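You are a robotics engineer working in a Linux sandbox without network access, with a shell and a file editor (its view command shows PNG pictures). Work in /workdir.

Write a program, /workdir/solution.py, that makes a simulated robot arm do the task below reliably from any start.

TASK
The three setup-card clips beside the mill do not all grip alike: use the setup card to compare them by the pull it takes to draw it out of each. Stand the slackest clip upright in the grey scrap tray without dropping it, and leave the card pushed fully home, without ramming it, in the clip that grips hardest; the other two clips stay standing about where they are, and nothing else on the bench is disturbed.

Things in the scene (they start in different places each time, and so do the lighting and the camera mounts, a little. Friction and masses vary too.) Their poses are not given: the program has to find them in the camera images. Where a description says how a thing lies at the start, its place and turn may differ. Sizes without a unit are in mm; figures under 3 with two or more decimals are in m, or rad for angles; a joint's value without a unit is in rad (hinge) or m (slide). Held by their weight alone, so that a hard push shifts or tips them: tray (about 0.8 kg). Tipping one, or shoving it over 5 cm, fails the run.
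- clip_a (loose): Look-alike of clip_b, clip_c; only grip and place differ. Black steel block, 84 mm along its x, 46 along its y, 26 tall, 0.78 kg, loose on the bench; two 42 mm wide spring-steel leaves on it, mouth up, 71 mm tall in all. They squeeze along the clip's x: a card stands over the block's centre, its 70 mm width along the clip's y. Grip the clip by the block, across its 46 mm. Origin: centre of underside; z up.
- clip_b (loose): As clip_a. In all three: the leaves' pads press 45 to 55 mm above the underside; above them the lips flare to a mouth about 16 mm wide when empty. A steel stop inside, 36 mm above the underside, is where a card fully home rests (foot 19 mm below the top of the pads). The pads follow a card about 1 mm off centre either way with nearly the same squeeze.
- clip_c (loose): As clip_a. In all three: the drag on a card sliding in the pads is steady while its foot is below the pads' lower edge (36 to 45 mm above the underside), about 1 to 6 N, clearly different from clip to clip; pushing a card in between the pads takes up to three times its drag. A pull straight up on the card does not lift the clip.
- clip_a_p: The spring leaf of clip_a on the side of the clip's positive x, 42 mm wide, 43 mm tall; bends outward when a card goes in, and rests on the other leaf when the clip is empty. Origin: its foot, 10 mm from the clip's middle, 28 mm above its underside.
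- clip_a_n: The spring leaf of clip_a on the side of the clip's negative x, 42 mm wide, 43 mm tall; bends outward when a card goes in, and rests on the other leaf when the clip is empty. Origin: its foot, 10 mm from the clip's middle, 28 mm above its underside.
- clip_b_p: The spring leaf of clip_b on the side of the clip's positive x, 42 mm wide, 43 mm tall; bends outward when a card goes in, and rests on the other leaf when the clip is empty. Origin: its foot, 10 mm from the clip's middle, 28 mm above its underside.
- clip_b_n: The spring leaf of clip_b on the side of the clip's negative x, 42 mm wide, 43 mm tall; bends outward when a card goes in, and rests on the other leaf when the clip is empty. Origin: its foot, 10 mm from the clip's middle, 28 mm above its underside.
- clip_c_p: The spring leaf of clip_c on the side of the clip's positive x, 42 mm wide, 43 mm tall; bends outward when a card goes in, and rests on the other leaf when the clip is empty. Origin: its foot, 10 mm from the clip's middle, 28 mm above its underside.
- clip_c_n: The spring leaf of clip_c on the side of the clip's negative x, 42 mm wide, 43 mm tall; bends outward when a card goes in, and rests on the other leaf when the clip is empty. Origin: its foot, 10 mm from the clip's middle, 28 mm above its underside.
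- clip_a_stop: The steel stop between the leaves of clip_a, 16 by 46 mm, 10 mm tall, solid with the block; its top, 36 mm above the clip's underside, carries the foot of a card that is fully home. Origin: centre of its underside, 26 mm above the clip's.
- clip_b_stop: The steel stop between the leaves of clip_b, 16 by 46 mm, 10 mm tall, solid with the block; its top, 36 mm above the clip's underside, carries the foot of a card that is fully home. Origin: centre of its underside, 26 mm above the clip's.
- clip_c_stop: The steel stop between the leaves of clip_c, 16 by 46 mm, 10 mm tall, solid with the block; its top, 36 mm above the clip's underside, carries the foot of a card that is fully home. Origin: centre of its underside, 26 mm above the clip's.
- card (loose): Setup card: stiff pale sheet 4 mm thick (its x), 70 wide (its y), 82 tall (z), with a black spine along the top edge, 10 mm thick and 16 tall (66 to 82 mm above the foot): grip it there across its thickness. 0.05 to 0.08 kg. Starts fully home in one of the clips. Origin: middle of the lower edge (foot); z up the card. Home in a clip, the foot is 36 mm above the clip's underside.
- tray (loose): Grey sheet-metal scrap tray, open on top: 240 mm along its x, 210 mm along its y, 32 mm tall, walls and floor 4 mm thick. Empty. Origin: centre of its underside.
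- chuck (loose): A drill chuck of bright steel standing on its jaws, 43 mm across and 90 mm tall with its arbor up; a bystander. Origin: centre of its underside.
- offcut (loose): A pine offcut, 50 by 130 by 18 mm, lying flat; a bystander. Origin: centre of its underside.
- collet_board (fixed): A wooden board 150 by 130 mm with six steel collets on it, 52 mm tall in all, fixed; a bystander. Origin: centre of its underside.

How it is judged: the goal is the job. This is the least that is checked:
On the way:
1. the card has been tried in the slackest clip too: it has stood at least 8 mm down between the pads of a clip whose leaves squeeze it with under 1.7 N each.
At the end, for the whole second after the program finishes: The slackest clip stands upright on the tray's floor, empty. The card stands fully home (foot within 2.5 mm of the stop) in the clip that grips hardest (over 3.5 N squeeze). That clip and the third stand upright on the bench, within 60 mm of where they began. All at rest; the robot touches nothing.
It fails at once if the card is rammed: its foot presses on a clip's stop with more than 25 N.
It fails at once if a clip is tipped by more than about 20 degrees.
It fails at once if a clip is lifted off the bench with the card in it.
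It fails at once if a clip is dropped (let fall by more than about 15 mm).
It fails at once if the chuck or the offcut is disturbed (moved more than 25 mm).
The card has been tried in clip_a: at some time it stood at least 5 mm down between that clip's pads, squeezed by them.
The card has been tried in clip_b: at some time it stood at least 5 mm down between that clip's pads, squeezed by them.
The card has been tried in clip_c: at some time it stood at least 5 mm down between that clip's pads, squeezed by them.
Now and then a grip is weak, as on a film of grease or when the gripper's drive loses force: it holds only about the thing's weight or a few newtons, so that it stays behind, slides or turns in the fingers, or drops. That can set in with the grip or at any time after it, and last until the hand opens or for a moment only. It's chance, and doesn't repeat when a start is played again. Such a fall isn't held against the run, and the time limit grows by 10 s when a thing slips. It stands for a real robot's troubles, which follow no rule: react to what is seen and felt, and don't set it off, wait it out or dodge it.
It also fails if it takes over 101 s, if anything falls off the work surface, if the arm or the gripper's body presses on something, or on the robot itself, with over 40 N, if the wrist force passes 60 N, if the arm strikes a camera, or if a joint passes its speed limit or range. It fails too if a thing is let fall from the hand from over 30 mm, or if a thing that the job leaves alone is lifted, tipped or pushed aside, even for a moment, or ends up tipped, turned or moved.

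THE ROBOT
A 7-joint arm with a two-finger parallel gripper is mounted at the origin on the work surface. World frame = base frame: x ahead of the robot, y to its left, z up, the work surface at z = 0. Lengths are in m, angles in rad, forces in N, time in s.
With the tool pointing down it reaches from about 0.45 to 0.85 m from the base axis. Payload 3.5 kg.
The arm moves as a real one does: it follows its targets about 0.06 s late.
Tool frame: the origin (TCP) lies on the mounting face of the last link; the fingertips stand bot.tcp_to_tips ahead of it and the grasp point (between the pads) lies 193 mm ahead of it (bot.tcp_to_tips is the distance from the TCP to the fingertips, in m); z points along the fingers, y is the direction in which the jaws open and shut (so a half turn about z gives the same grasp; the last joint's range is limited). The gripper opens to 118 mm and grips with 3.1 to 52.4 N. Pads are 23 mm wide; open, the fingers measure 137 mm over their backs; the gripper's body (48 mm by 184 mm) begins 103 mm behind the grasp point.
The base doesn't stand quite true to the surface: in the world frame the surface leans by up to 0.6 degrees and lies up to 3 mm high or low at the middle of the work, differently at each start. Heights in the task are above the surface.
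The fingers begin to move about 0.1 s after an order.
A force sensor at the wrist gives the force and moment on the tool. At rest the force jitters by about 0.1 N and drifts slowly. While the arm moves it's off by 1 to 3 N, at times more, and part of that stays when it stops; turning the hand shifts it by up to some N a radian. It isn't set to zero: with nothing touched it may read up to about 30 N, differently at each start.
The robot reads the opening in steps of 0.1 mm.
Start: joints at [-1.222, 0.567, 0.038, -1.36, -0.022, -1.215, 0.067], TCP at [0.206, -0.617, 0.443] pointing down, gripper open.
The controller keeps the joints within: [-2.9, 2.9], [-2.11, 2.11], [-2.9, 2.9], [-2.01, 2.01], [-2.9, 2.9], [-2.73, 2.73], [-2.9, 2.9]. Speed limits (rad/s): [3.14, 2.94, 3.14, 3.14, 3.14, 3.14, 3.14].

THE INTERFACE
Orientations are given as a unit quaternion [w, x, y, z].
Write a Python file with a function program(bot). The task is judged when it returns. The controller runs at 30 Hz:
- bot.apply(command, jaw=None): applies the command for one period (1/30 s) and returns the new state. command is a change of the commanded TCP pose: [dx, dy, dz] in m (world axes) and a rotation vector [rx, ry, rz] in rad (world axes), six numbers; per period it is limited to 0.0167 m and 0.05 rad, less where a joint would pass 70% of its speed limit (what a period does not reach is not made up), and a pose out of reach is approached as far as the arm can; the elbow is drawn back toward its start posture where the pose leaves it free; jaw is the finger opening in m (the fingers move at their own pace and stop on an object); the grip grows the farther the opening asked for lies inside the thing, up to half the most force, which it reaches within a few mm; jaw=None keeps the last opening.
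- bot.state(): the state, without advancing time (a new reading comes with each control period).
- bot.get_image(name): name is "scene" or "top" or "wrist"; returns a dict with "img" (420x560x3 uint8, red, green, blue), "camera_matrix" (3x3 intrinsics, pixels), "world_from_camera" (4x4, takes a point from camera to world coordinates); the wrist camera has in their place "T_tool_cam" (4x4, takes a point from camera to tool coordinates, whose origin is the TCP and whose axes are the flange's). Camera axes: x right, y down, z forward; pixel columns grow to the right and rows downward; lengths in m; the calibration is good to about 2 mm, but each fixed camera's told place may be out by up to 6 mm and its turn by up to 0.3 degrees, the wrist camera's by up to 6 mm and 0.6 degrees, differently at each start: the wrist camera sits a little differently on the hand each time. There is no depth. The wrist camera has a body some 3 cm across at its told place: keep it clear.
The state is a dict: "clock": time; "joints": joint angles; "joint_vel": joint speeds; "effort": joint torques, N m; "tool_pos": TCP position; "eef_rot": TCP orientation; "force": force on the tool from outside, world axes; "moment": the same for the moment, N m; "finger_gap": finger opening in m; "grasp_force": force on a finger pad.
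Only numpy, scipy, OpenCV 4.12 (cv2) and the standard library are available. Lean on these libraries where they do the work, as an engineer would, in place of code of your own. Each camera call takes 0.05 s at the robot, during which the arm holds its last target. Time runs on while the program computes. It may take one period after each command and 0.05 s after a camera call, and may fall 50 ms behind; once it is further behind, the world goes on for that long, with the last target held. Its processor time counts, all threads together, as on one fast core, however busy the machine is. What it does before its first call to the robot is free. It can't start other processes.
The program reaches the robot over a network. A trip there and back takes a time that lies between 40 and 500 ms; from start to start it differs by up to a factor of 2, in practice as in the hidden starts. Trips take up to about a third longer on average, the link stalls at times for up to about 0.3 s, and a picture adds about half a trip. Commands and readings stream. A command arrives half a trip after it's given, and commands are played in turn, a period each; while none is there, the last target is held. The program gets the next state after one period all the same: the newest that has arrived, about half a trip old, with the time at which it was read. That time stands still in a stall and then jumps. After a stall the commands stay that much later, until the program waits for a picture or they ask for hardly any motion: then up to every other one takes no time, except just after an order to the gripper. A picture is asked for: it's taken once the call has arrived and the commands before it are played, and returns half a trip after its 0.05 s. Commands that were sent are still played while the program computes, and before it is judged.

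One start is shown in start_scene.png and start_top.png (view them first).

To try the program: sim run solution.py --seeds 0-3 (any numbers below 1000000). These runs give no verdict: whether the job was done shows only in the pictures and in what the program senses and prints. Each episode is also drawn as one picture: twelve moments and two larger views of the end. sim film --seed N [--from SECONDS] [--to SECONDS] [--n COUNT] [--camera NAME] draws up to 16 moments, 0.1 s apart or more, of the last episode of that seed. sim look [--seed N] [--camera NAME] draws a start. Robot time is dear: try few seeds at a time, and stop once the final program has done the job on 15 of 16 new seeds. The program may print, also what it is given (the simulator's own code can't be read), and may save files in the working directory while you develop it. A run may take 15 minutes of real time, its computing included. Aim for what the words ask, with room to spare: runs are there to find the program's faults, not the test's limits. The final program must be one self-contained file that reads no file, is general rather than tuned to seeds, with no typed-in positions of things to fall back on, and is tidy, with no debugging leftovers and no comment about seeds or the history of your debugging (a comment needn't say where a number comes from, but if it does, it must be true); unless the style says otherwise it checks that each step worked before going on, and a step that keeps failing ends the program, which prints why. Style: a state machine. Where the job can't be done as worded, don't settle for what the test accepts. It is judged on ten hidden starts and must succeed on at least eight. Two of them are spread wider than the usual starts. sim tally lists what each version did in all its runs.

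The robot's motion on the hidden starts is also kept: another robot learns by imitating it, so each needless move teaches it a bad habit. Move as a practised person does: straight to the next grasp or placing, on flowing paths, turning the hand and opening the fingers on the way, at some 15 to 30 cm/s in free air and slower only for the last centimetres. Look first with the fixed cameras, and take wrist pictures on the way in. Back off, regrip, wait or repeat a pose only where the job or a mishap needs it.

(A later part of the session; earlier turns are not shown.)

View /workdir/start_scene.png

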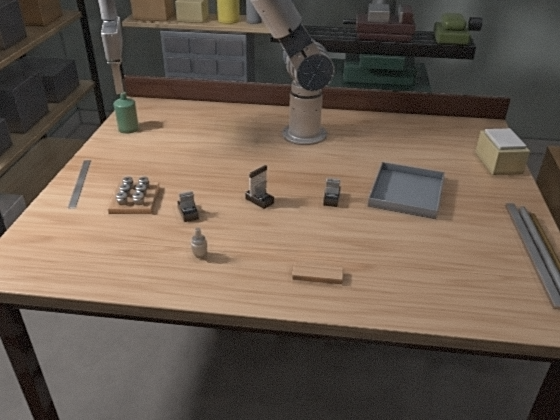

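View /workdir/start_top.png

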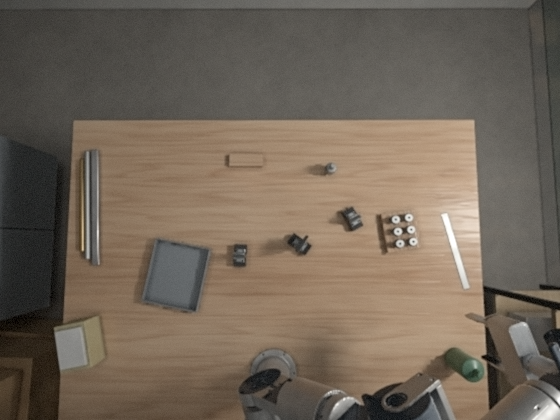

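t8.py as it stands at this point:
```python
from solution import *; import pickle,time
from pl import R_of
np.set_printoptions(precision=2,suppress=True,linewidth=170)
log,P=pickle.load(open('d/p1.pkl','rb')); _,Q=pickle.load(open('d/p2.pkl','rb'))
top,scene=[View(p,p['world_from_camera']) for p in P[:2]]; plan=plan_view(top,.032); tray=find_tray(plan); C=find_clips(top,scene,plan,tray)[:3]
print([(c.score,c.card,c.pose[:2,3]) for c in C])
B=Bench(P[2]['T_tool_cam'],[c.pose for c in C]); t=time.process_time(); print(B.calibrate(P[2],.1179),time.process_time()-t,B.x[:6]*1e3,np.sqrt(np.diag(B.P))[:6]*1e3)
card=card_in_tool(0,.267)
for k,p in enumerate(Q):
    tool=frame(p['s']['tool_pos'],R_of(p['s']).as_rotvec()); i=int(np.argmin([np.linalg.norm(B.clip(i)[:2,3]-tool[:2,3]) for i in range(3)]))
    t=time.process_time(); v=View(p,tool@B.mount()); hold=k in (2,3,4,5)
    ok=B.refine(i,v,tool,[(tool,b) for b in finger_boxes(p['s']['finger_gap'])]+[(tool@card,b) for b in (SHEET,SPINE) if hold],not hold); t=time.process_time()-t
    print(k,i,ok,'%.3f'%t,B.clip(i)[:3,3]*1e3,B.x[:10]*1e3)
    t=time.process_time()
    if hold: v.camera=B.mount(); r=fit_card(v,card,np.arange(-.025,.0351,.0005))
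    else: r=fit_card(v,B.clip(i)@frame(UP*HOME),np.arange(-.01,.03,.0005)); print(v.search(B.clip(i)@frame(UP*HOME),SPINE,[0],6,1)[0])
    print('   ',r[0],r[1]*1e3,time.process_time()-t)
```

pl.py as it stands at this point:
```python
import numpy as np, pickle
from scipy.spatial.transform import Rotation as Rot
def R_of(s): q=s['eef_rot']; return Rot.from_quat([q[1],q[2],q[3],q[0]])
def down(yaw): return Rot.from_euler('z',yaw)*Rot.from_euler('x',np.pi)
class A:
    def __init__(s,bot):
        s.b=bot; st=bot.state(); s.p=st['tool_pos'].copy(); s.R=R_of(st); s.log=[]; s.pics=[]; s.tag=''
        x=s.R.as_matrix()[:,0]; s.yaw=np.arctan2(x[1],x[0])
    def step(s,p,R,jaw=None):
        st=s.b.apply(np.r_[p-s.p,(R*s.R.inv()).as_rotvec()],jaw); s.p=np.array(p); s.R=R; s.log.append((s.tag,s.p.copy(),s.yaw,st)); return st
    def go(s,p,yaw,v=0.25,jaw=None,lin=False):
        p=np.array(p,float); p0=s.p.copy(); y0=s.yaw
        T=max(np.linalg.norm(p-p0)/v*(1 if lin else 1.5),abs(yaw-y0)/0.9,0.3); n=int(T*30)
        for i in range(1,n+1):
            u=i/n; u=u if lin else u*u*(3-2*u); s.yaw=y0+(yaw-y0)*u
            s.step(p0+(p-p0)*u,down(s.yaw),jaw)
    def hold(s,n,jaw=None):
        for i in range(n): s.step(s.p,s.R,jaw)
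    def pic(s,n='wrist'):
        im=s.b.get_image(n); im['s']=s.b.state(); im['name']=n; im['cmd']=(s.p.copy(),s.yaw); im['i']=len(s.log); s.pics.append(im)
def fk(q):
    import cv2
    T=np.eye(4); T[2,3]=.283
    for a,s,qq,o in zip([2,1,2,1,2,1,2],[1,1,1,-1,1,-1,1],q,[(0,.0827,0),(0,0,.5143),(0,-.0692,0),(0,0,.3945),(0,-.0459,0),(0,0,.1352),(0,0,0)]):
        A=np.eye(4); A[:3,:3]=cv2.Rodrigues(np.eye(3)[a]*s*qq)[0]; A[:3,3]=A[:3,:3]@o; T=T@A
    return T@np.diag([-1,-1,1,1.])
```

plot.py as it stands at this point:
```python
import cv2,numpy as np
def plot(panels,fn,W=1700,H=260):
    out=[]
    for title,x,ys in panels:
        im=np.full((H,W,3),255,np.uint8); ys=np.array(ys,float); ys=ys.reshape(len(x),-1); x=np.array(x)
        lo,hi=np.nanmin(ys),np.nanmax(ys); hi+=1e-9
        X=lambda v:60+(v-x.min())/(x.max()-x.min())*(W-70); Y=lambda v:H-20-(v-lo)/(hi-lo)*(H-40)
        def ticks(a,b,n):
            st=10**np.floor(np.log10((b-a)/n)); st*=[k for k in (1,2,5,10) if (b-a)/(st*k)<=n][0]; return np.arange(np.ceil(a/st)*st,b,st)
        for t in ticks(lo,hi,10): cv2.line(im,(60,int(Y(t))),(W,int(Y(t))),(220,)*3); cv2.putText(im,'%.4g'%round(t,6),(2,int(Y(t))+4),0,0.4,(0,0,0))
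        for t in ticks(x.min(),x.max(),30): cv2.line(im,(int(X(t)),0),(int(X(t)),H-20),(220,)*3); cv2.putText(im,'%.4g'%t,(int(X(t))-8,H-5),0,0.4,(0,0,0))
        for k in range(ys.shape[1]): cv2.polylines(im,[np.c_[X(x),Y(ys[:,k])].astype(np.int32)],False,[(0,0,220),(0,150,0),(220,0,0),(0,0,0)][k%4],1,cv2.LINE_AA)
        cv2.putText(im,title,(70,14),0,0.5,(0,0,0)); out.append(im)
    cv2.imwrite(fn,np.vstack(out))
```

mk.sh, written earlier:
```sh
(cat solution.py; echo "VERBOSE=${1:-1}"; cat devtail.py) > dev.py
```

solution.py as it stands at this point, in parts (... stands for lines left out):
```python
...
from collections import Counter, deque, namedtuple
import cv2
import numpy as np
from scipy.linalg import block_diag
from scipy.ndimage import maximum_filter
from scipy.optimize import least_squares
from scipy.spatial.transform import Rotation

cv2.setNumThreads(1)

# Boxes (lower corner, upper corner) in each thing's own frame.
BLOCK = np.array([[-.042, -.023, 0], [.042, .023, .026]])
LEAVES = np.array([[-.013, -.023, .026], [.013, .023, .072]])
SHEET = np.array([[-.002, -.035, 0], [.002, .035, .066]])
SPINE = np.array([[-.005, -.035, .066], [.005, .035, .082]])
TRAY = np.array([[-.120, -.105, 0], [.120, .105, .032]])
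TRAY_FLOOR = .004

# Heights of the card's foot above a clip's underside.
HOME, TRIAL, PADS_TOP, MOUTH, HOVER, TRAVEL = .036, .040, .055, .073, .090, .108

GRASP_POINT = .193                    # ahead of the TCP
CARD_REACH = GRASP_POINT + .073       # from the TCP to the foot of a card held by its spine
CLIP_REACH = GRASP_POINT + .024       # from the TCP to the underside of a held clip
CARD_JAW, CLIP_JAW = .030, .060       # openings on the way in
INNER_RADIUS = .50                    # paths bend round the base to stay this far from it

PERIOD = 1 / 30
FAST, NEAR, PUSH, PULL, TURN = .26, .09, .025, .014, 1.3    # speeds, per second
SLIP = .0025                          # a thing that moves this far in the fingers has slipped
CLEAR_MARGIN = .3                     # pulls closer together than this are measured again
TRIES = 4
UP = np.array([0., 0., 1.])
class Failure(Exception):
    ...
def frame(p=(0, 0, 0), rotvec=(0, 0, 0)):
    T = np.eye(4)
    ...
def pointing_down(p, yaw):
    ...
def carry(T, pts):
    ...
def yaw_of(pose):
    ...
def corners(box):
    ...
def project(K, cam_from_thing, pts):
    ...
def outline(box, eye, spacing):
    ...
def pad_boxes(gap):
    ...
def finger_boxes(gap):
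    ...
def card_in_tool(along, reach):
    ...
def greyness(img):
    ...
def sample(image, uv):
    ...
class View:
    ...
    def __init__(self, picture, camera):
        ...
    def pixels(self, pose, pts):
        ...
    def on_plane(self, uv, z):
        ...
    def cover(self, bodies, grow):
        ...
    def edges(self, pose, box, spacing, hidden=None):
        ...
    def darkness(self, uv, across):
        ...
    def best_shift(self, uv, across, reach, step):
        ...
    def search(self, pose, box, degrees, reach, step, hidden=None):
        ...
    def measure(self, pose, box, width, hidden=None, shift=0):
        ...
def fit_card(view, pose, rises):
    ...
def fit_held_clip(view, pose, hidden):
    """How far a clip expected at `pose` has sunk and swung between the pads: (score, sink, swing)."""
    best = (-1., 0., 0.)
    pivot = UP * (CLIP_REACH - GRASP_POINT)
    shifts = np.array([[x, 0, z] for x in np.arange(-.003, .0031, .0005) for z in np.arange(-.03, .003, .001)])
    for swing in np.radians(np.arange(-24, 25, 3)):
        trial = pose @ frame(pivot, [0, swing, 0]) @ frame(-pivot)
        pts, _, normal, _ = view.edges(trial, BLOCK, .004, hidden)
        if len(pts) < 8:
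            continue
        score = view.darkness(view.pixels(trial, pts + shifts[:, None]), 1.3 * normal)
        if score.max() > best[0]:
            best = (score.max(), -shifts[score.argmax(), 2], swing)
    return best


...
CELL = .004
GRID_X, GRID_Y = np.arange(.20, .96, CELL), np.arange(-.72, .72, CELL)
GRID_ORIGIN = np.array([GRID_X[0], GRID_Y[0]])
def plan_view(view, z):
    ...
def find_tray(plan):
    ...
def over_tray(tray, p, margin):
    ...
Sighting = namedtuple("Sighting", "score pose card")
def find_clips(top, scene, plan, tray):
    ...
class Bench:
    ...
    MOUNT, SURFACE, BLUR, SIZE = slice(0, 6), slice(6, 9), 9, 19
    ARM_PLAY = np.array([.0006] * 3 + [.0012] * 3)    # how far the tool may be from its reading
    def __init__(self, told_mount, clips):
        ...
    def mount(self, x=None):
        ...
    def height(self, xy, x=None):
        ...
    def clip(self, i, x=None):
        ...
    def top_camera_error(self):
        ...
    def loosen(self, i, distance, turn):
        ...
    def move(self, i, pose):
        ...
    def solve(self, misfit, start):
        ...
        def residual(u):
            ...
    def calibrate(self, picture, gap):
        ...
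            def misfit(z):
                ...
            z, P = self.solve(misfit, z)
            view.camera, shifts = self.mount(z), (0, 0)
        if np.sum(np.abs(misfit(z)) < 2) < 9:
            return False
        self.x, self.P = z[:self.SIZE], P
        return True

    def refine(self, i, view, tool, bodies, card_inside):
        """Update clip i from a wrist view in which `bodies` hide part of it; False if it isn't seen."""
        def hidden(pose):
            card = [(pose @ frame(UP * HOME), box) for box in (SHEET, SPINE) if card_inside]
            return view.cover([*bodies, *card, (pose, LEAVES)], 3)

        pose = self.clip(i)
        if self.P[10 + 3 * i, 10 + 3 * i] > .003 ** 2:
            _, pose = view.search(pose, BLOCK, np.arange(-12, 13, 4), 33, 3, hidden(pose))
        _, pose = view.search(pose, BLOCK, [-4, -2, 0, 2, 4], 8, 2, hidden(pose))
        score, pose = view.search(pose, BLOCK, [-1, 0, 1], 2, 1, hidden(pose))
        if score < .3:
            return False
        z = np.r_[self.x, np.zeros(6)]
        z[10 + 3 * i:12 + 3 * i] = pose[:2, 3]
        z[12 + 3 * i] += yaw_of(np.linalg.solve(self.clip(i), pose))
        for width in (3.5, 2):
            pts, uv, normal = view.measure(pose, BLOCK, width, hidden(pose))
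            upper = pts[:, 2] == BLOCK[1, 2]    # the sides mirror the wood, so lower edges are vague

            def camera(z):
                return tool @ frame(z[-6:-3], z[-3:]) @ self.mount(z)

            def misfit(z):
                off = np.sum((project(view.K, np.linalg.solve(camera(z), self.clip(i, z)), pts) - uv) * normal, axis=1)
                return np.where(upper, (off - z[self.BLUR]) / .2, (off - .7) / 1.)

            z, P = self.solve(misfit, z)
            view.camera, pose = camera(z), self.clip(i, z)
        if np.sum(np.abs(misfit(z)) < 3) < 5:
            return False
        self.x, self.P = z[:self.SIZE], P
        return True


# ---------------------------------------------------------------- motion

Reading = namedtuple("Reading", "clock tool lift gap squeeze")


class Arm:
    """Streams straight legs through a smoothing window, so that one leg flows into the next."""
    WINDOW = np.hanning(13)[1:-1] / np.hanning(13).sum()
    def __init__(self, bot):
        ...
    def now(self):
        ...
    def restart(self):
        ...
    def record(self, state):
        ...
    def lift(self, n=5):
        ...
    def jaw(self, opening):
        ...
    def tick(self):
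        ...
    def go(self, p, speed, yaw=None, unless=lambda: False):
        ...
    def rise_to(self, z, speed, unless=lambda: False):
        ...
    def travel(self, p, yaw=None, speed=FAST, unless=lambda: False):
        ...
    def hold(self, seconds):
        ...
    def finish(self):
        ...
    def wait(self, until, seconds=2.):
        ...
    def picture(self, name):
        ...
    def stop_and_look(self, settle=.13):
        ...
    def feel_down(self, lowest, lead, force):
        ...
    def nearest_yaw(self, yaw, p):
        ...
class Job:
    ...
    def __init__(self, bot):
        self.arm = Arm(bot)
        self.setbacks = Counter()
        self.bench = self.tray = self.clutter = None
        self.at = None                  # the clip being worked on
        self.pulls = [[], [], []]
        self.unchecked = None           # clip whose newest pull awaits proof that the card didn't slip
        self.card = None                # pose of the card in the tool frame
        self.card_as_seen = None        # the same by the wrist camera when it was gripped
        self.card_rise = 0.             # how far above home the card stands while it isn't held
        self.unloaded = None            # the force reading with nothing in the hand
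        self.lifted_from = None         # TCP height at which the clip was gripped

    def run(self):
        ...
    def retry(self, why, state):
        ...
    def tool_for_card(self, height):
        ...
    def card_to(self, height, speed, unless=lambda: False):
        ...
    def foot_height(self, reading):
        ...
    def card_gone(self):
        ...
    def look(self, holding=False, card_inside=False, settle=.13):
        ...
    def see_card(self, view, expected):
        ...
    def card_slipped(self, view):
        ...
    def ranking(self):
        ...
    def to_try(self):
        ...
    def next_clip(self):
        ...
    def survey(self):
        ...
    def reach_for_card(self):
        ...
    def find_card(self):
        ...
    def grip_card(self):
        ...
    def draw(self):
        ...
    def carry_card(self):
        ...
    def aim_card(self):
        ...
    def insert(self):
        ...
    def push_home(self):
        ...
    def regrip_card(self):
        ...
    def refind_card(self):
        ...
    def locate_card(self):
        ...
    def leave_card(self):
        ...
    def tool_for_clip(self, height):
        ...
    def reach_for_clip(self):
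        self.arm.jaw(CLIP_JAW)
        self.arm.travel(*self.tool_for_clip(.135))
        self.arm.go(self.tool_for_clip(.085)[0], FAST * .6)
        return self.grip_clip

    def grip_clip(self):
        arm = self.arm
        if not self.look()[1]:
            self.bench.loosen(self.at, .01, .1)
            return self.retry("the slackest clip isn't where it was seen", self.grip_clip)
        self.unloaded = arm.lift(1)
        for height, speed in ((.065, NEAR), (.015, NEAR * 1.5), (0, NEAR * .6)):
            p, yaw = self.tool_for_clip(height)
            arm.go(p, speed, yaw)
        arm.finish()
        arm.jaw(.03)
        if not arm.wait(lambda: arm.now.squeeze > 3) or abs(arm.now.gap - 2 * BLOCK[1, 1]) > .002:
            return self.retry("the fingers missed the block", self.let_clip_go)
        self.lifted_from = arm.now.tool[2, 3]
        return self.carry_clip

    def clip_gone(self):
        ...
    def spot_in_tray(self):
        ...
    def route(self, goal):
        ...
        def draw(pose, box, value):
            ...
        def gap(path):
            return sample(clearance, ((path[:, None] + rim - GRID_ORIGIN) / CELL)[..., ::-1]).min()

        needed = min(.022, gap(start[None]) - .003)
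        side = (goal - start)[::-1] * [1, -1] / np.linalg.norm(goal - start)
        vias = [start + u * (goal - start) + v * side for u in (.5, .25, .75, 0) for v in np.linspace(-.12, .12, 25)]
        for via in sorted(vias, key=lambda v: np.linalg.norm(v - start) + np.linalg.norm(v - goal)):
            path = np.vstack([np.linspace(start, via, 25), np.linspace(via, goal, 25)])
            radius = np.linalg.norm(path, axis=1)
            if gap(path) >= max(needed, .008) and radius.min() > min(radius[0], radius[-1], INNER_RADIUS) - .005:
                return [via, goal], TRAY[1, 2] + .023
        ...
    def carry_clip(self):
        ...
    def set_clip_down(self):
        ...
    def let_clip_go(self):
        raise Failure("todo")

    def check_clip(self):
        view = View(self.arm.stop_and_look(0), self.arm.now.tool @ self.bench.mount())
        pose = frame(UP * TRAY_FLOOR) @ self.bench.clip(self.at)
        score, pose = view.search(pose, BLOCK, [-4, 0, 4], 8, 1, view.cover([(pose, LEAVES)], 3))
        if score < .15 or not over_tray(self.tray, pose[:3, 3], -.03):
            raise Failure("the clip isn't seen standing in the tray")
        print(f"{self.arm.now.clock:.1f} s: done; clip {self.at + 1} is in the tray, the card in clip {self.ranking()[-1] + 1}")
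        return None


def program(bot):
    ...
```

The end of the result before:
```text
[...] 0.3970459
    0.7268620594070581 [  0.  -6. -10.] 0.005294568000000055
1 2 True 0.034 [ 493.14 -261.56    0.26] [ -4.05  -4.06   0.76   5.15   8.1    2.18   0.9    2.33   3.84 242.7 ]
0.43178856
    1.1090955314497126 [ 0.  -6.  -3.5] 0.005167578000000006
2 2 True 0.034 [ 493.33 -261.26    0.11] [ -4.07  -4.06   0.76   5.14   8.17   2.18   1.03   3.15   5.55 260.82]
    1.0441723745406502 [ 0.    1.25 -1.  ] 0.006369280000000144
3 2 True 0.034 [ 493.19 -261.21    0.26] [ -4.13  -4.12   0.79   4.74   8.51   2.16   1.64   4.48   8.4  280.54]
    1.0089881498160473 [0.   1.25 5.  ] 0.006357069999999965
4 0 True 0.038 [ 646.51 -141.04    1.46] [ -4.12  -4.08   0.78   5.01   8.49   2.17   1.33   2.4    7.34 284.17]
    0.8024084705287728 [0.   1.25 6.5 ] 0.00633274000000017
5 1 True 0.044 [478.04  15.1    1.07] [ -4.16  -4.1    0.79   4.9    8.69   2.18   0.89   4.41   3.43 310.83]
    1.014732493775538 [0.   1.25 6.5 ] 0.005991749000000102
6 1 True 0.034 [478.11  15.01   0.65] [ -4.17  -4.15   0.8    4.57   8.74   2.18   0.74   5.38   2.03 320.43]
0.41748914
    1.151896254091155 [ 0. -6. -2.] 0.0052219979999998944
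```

```bash
cd /workdir; cat >> t8.py <<'E'
ims=[]
B.x[10:19]=[0.64977, -0.14421, 0.85501, 0.48165, 0.01868, 2.33213, 0.49839, -0.26023, 1.66851]
for k,p in enumerate(Q[:6]):
    tool=frame(p['s']['tool_pos'],R_of(p['s']).as_rotvec()); i=int(np.argmin([np.linalg.norm(B.clip(i)[:2,3]-tool[:2,3]) for i in range(3)]))
    v=View(p,tool@B.mount()); pose=B.clip(i); h=v.cover([(tool,b) for b in finger_boxes(p['s']['finger_gap'])]+[(tool@card,b) for b in (SHEET,SPINE)]+[(pose,LEAVES)],3)
    im=cv2.resize(np.clip((v.woodness-3)*110,0,255).astype(np.uint8)[...,None].repeat(3,2),None,fx=4,fy=4)
    for q in v.edges(pose,BLOCK,.002,h)[1]: cv2.circle(im,tuple((q*4+1.5).round().astype(int)),1,(0,255,0))
    ims.append(im[660:1160,920:1520])
cv2.imwrite('m.png',np.vstack([np.hstack(ims[:3]),np.hstack(ims[3:])]))
E
python3 t8.py >/dev/null
```

View /workdir/m.png

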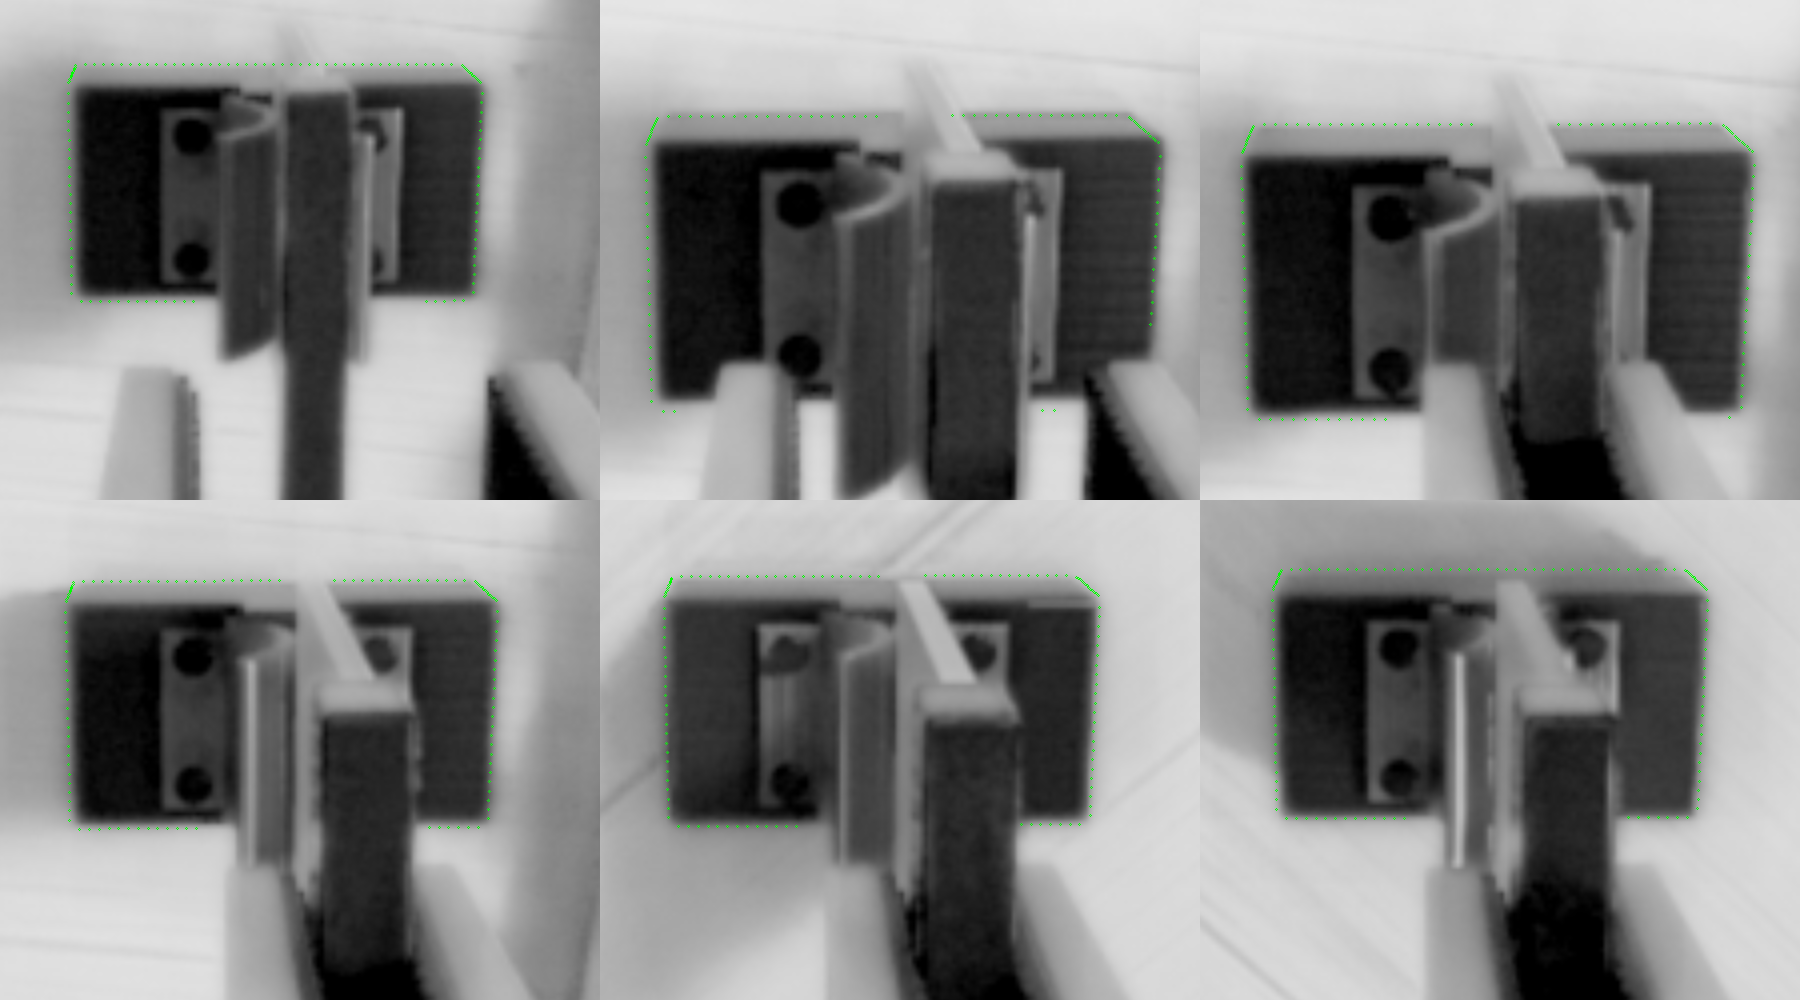

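```bash
cd /workdir; python3 - <<'E'
s=open('solution.py').read()
s=s.replace("LEAVES = np","LID = np.array([[-.042, -.023, .02599], [.042, .023, .026]])    # from above, the sides mirror the wood\nLEAVES = np",1)
a=s.index("    def refine("); b=s.index("# ---------------------------------------------------------------- motion")
r=s[a:b].replace("BLOCK","LID")
r=r.replace("""            upper = pts[:, 2] == LID[1, 2]    # the sides mirror the wood, so lower edges are vague
""","""            eye = np.linalg.solve(pose, view.camera)[:2, 3]
            beside_wall = ((np.abs(pts[:, :2]) == LID[1, :2]) & (eye / (pts[:, :2] + 1e-9) > 1)).any(1)
""").replace("return np.where(upper, (off - z[self.BLUR]) / .2, (off - .7) / 1.)","return (off - z[self.BLUR]) / np.where(beside_wall, .6, .2)")
s=s[:a]+r+s[b:]
s=s.replace("view.edges(trial, BLOCK, .004, hidden)","view.edges(trial, LID, .004, hidden)").replace("view.search(pose, BLOCK, [-4, 0, 4], 8","view.search(pose, LID, [-4, 0, 4], 8")
open('solution.py','w').write(s)
E
python3 t8.py
```

```text
[(np.float32(1.2714446), np.float32(0.2838397), array([ 0.66, -0.14])), (np.float32(1.2705716), np.float32(0.22930983), array([0.49, 0.02])), (np.float32(1.237878), np.float32(0.9394016), array([ 0.5 , -0.26]))]
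True 0.040089351999999856 [-3.97 -4.48  0.84  2.56  7.65  2.15] [0.39 0.7  0.2  4.21 2.   1.76]
0 2 True 0.033 [ 498.09 -260.93   -0.85] [ -3.98  -4.57   0.86   2.01   7.68   2.14  -0.6    1.62   1.22 217.72]
0.46935052
    1.392928480565315 [ 0.   -1.25 -2.5 ] 0.004389256999999924
1 2 True 0.029 [ 499.05 -260.95   -0.24] [ -3.99  -4.42   0.82   2.92   7.71   2.15  -0.04   2.4    0.59 234.28]
0.43718293
    1.4079225816449101 [ 0.  -1.5 -1.5] 0.004315987000000021
2 2 True 0.024 [ 498.71 -260.74   -0.42] [ -3.99  -4.53   0.85   2.22   7.74   2.14  -0.03   2.95   1.85 228.62]
    1.061274586254441 [ 0.    1.25 -1.  ] 0.005263358000000107
3 2 True 0.024 [ 498.6  -260.71   -0.47] [ -4.    -4.51   0.85   2.37   7.8    2.14  -0.01   3.33   2.21 226.36]
    1.0050237063116472 [0.  1.5 6. ] 0.005173818000000052
4 0 True 0.031 [ 649.87 -143.82    0.64] [ -4.    -4.53   0.85   2.25   7.77   2.14   0.2    4.82   2.95 224.67]
    0.8046428698474679 [0.   1.25 6.5 ] 0.005275497999999823
5 1 True 0.032 [481.18  17.94  -0.05] [ -4.04  -4.56   0.87   2.03   8.03   2.15   0.03   5.06   1.81 229.59]
    1.0152343946868692 [0.   1.25 6.5 ] 0.005721518999999953
6 1 True 0.024 [481.48  18.17  -0.13] [ -4.04  -4.53   0.86   2.25   8.01   2.15   0.01   5.49   1.55 232.16]
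0.42797723
    1.407660517823901 [ 0.  -1.5 -0.5] 0.004725676999999928
```

```bash
cd /workdir; python3 - <<'E'
s=open('solution.py').read()
s=s.replace('''        raise Failure("todo")
''','''        """The clip has left the hand: open it and go back to where its weight was last felt."""
        arm = self.arm
        laden = [r for r in arm.log[self.gripped_at:] if r.lift < self.unloaded - 4.5 and r.gap > 2 * BLOCK[1, 1] - .002]
        if laden:
            self.bench.move(self.at, laden[-1].tool)
        self.bench.loosen(self.at, .01, .1)
        arm.jaw(CLIP_JAW)
        arm.finish()
        arm.rise_to(max(arm.aim[2], self.tool_for_clip(CLIP_HOVER)[0][2]), NEAR * 1.5)
        if np.linalg.norm(self.bench.clip(self.at)[:2, 3] - arm.aim[:2]) < .02:
            return self.grip_clip
        return self.reach_for_clip
''')
s=s.replace("self.tool_for_clip(.085)","self.tool_for_clip(CLIP_HOVER)").replace("INNER_RADIUS = .50 ","CLIP_HOVER = .085                     # the hand's height above a clip's grasp when it looks at it\nINNER_RADIUS = .50 ")
s=s.replace("        self.unloaded = arm.lift(1)\n","""        if over_tray(self.tray, self.bench.clip(self.at)[:3, 3], -.03):
            return self.check_clip
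        self.unloaded = arm.lift(1)
""")
s=s.replace("        arm.jaw(.03)\n","        arm.jaw(2 * BLOCK[1, 1] - .0035)\n        self.gripped_at = len(arm.log)\n")
s=s.replace("        self.lifted_from = None ","        self.gripped_at = None          # length of the arm's log when the clip was gripped\n        self.lifted_from = None ")
s=s.replace("TRAY[1, 2] + .023","TRAY[1, 2] + .03")
open('solution.py','w').write(s)
E
cat > show.py <<'E'
import sys,pickle,glob,os
from pl import *; from plot import *
def load(n): return pickle.load(open(glob.glob(f'runs/{n}_*.pkl')[0],'rb'))
if __name__=='__main__':
    D=load(sys.argv[1]); L=D['log']; a,b=(float(sys.argv[2]),float(sys.argv[3])) if len(sys.argv)>2 else (0,999)
    L=[l for l in L if a<l[3]['clock']<b]
    S=[l[3] for l in L]; g=lambda k:np.array([s[k] for s in S]); t=g('clock'); Rs=Rot.concatenate([R_of(s) for s in S]); c=np.array([l[6][:3,3] for l in L])
    foot=g('tool_pos')+Rs.apply([0,0,.266]); ft=Rs.inv().apply(g('force'))*[1,1,-1]; ft-=ft[0]
    sp=np.linalg.norm(np.array([l[1][:3] for l in L]),axis=1)*30
    plot([('footz',t,np.clip(np.c_[foot[:,2],c[:,2]-.266],-1,.12)*1e3),('fz',t,ft[:,2]),('fxy',t,ft[:,:2]),('err',t,np.clip(Rs.inv().apply(foot-c)[:,:2]*1e3,-4,4)),('gap/squeeze/speed',t,np.c_[np.clip(g('finger_gap')*1e3,0,70),g('grasp_force'),sp*100])],'m.png',W=1900,H=280)
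    im=[p['img'][...,::-1].copy() for p in D['pics'] if p['name']=='wrist' and a<p['s']['clock']<b]; im=[i[100:420,140:460] for i in im]; im+=[im[0]*0]*(-len(im)%5)
    cv2.imwrite('m2.png',np.vstack([np.hstack(im[k:k+5]) for k in range(0,len(im),5)]))
E
sh mk.sh; sim run dev.py --seeds 0; python3 show.py 0
```

View /workdir/m.png

```text
seed 0: ran (49.26 s, 0.23 s of it while the program computed)
  peaks (forces smoothed over 0.04 s; joint_speed as a share of its limit): {'wrist_N': 13.93, 'joint_speed': 0.43}
  printed:
      0.7 survey at=2 [ 501.74 -258.95    0.  ] None
      2.7 reach_for_card at=2 [ 501.74 -258.95    0.  ] [  0.   0. 266.]
      3.4 find_card at=2 [ 497.92 -261.43   -0.82] [  0.   0. 266.]
          fit_card (1.04, array([ 0. ,  3.5, -1.5]))
      5.2 grip_card at=2 [ 497.97 -260.85   -0.87] [  3.5   0.  266.1]
    8.2 s: clip 3 takes a pull of 0.90 N
      8.2 draw at=2 [ 497.97 -260.85   -0.87] [  3.5   0.  266.1]
      9.3 carry_card at=0 [ 653.17 -142.55   -0.41] [  3.5   0.  266.1]
          fit_card (1.06, array([0. , 0.5, 0.5]))
      10.4 aim_card at=0 [ 649.59 -144.09    0.3 ] [  3.5   0.  266.1]
          fit_card (1.02, array([0. , 0.5, 0.5]))
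      12.4 insert at=0 [ 649.73 -143.76    0.66] [  3.5   0.  266.1]
    15.1 s: clip 1 takes a pull of 1.68 N
      15.1 draw at=0 [ 649.73 -143.76    0.66] [  3.5   0.  266.1]
      16.6 carry_card at=1 [482.56  19.13  -0.05] [  3.5   0.  266.1]
          fit_card (1.16, array([0., 0., 0.]))
      17.7 aim_card at=1 [481.08  18.07  -0.19] [  3.5   0.  266.1]
          fit_card (1.17, array([0., 0., 0.]))
      19.7 insert at=1 [481.08  18.07  -0.19] [  3.5   0.  266.1]
    22.4 s: clip 2 takes a pull of 0.41 N
      22.4 draw at=1 [481.08  18.07  -0.19] [  3.5   0.  266.1]
      23.9 carry_card at=0 [ 649.69 -143.78    0.62] [  3.5   0.  266.1]
          fit_card (1.06, array([0. , 0.5, 0.5]))
      25.1 aim_card at=0 [ 649.28 -143.97    0.57] [  3.5   0.  266.1]
          fit_card (1.06, array([0. , 0.5, 0.5]))
      34.4 push_home at=0 [ 649.32 -143.95    0.72] [  3.5    0.   265.27]
      35.1 leave_card at=1 [481.05  18.07  -0.15] [  3.5    0.   265.27]
      36.3 reach_for_clip at=1 [481.05  18.07  -0.15] [  3.5    0.   265.27]
      38.7 grip_clip at=1 [481.29  18.83  -0.01] [  3.5    0.   265.27]
      40.8 carry_clip at=1 [481.29  18.83  -0.01] [  3.5    0.   265.27]
          fit_held_clip [ 0.41 -2.    6.  ]
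      47.1 set_clip_down at=1 [524.61 247.44   0.64] [  3.5    0.   265.27]
    47.8 s: done; clip 2 is in the tray, the card in clip 1
      47.8 check_clip at=1 [524.61 247.44   0.64] [  3.5    0.   265.27]
    x [ -3.86  -4.44   0.83   2.84   7.07   2.33   0.21   6.73   1.57 264.61]
    saved 0
seed 0 drawn, picture: /workdir/pics/film_4_0.png
1 run
```

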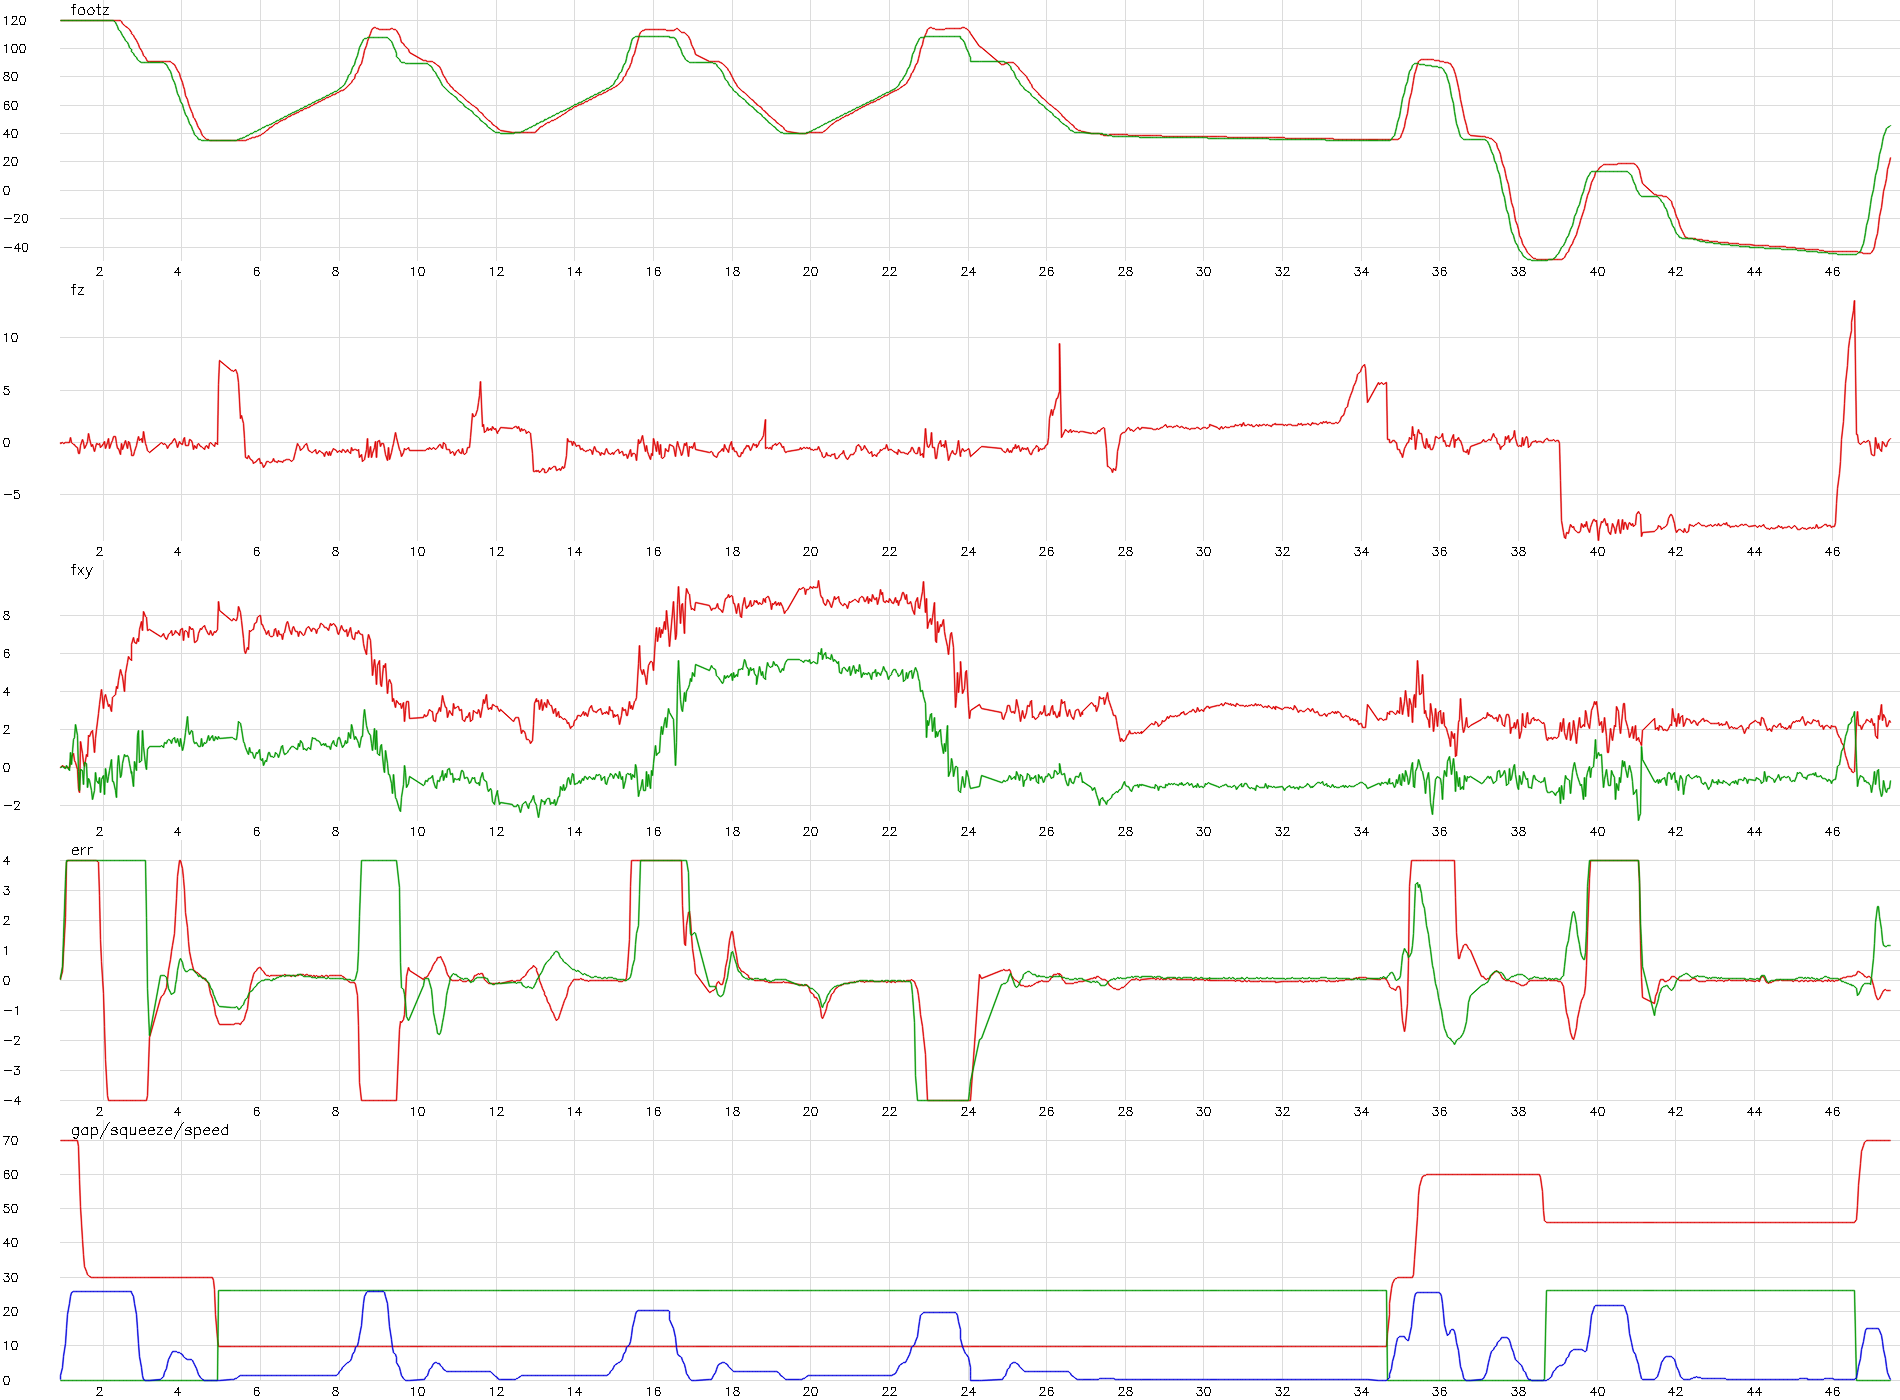

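```bash
cd /workdir; cp dev.py probe3.py; cat >> probe3.py <<'E'
_g=Job.grip_card
def grip_card(self):
    _g(self); a=self.arm
    for d in (2,1.5,1,.8,.6,.4,.2,0):
        a.jaw(.01-d/1e3); a.hold(.6); print(d,a.now.squeeze,a.now.gap)
    for d in (.2,.5,.8):
        a.jaw(.01-d/1e3); a.hold(.4); n=len(a.log); f=a.lift(); a.rise_to(a.aim[2]-.003,.008); a.finish(); a.hold(.5)
        print(d,a.now.squeeze,np.array([r.lift-f for r in a.log[n:]]))
    a.jaw(.02); a.hold(.6)
    raise Failure('probe')
Job.grip_card=grip_card
E
sim run probe3.py --seeds 1-2; python3 show.py 0
```

View /workdir/m2.png

```text
seed 1: ran (17.02 s, 0.16 s of it while the program computed)
  peaks (forces smoothed over 0.04 s; joint_speed as a share of its limit): {'wrist_N': 47.28, 'joint_speed': 0.13}
  printed:
      0.5 survey at=2 [ 598.32 -228.03    0.  ] None
      2.8 reach_for_card at=2 [ 598.32 -228.03    0.  ] [  0.   0. 266.]
      3.5 find_card at=2 [ 602.61 -238.07   -0.5 ] [  0.   0. 266.]
          fit_card (1.09, array([ 0.  , -0.25, -2.5 ]))
    2 26.188880503177643 0.009869
    1.5 26.18917465209961 0.009869
    1 26.188980638980865 0.009869
    0.8 26.18885636329651 0.009869
    0.6 21.298337280750275 0.009869
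    0.4 14.887104034423828 0.010008
    0.2 9.177132546901703 0.010008
    0 2.7465659379959106 0.010008
    0.2 8.877154737710953 [ 0.05 -0.16 -0.19 -0.14 -0.26 -0.07 -0.18 -0.27  1.72  2.33  2.28  2.4   2.17  2.14  2.24  2.05  9.   10.44  9.98 10.74 12.15 12.76 12.06 10.48 11.68 11.85 11.72 11.8  11.67 11.62 11.59 11.68 11.54
     11.74 11.79 11.78 11.74]
    0.5 21.283145248889923 [ 0.09  0.08  0.13  0.13  0.07  0.39  0.67  1.12  2.15  3.33  4.79  6.07  7.71  9.87 11.56 13.08 15.75 15.41 18.31 19.84 19.74 20.33 20.64 20.65 20.42 20.36 20.39 20.42 20.83 21.11 20.84 20.64 20.56
     20.36 20.18 20.06 19.84]
    0.8 25.60322246805299 [ 0.71  0.54  0.65  0.63  0.52  0.57  0.83  1.43  1.91  3.41  4.65  6.05  4.39  9.46 10.   12.   12.02 12.69 14.26 15.83 14.9  16.45 16.79 16.31 16.19 16.14 16.09 16.05 16.12 15.06 15.22 15.64 15.55
     15.34 15.4  15.51 15.5 ]
    Stopped: probe
    x [  2.48  -3.23   0.39   2.43   3.28   0.13  -0.39  -0.55   2.39 191.26]
    saved 1
seed 2: ran (18.64 s, 0.15 s of it while the program computed)
  peaks (forces smoothed over 0.04 s; joint_speed as a share of its limit): {'wrist_N': 55.54, 'joint_speed': 0.2}
  printed:
      0.7 survey at=0 [474.55 190.12   0.  ] None
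      4.3 reach_for_card at=0 [474.55 190.12   0.  ] [  0.   0. 266.]
      5.0 find_card at=0 [471.99 186.42  -0.44] [  0.   0. 266.]
          fit_card (1.18, array([ 0. , -1. , -0.5]))
    2 12.557037770748138 0.009869
    1.5 12.546773850917816 0.009869
    1 12.54693478345871 0.009869
    0.8 26.200103759765625 0.009869
    0.6 21.073283851146698 0.009869
    0.4 14.042416960000992 0.009869
    0.2 7.017181366682053 0.010008
    0 1.0525141842663288 0.010008
    0.2 8.140289559960365 [-0.21 -0.33 -0.36 -0.27 -0.4  -0.5  -0.39 -0.41 -0.41 -0.23  0.25  1.04  2.82  5.28  8.14 10.63 12.78 14.61 14.28 14.01 13.94 13.99 14.43 14.9  15.42 15.52 15.76 16.25 15.86 15.52 14.98 14.82 14.12
     13.83 13.36 12.97 12.88]
    0.5 17.287181317806244 [-0.09 -0.2  -0.18 -0.24 -0.05 -0.04 -0.02  0.34  0.92  1.99  3.63  6.39  8.98 10.46 13.17 15.86 18.49 20.48 20.08 20.75 20.62 20.58 21.31 22.85 23.77 23.67 22.56 21.99 21.87 21.64 21.21 20.99 20.82
     20.51 20.37 20.13 19.83]
    0.8 25.785256326198578 [-0.56 -0.95 -0.12  5.19  6.85  6.33  6.01  5.65  5.55  5.84  5.49  8.98 15.61 14.9  18.8  20.62 22.47 19.94 23.13 21.92 19.6  22.2  18.53 19.19 22.6  23.   22.85 22.79 22.51 22.25 22.36 22.15 22.03
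     21.96 21.73 21.68 21.52]
    Stopped: probe
    x [ -1.44  -5.61  -1.96  -1.95  -4.06  -6.89  -0.34  -0.06  -2.45 202.63]
    saved 2
seed 1 drawn, picture: /workdir/pics/film_6_1.png
seed 2 drawn, picture: /workdir/pics/film_6_2.png
2 run
```

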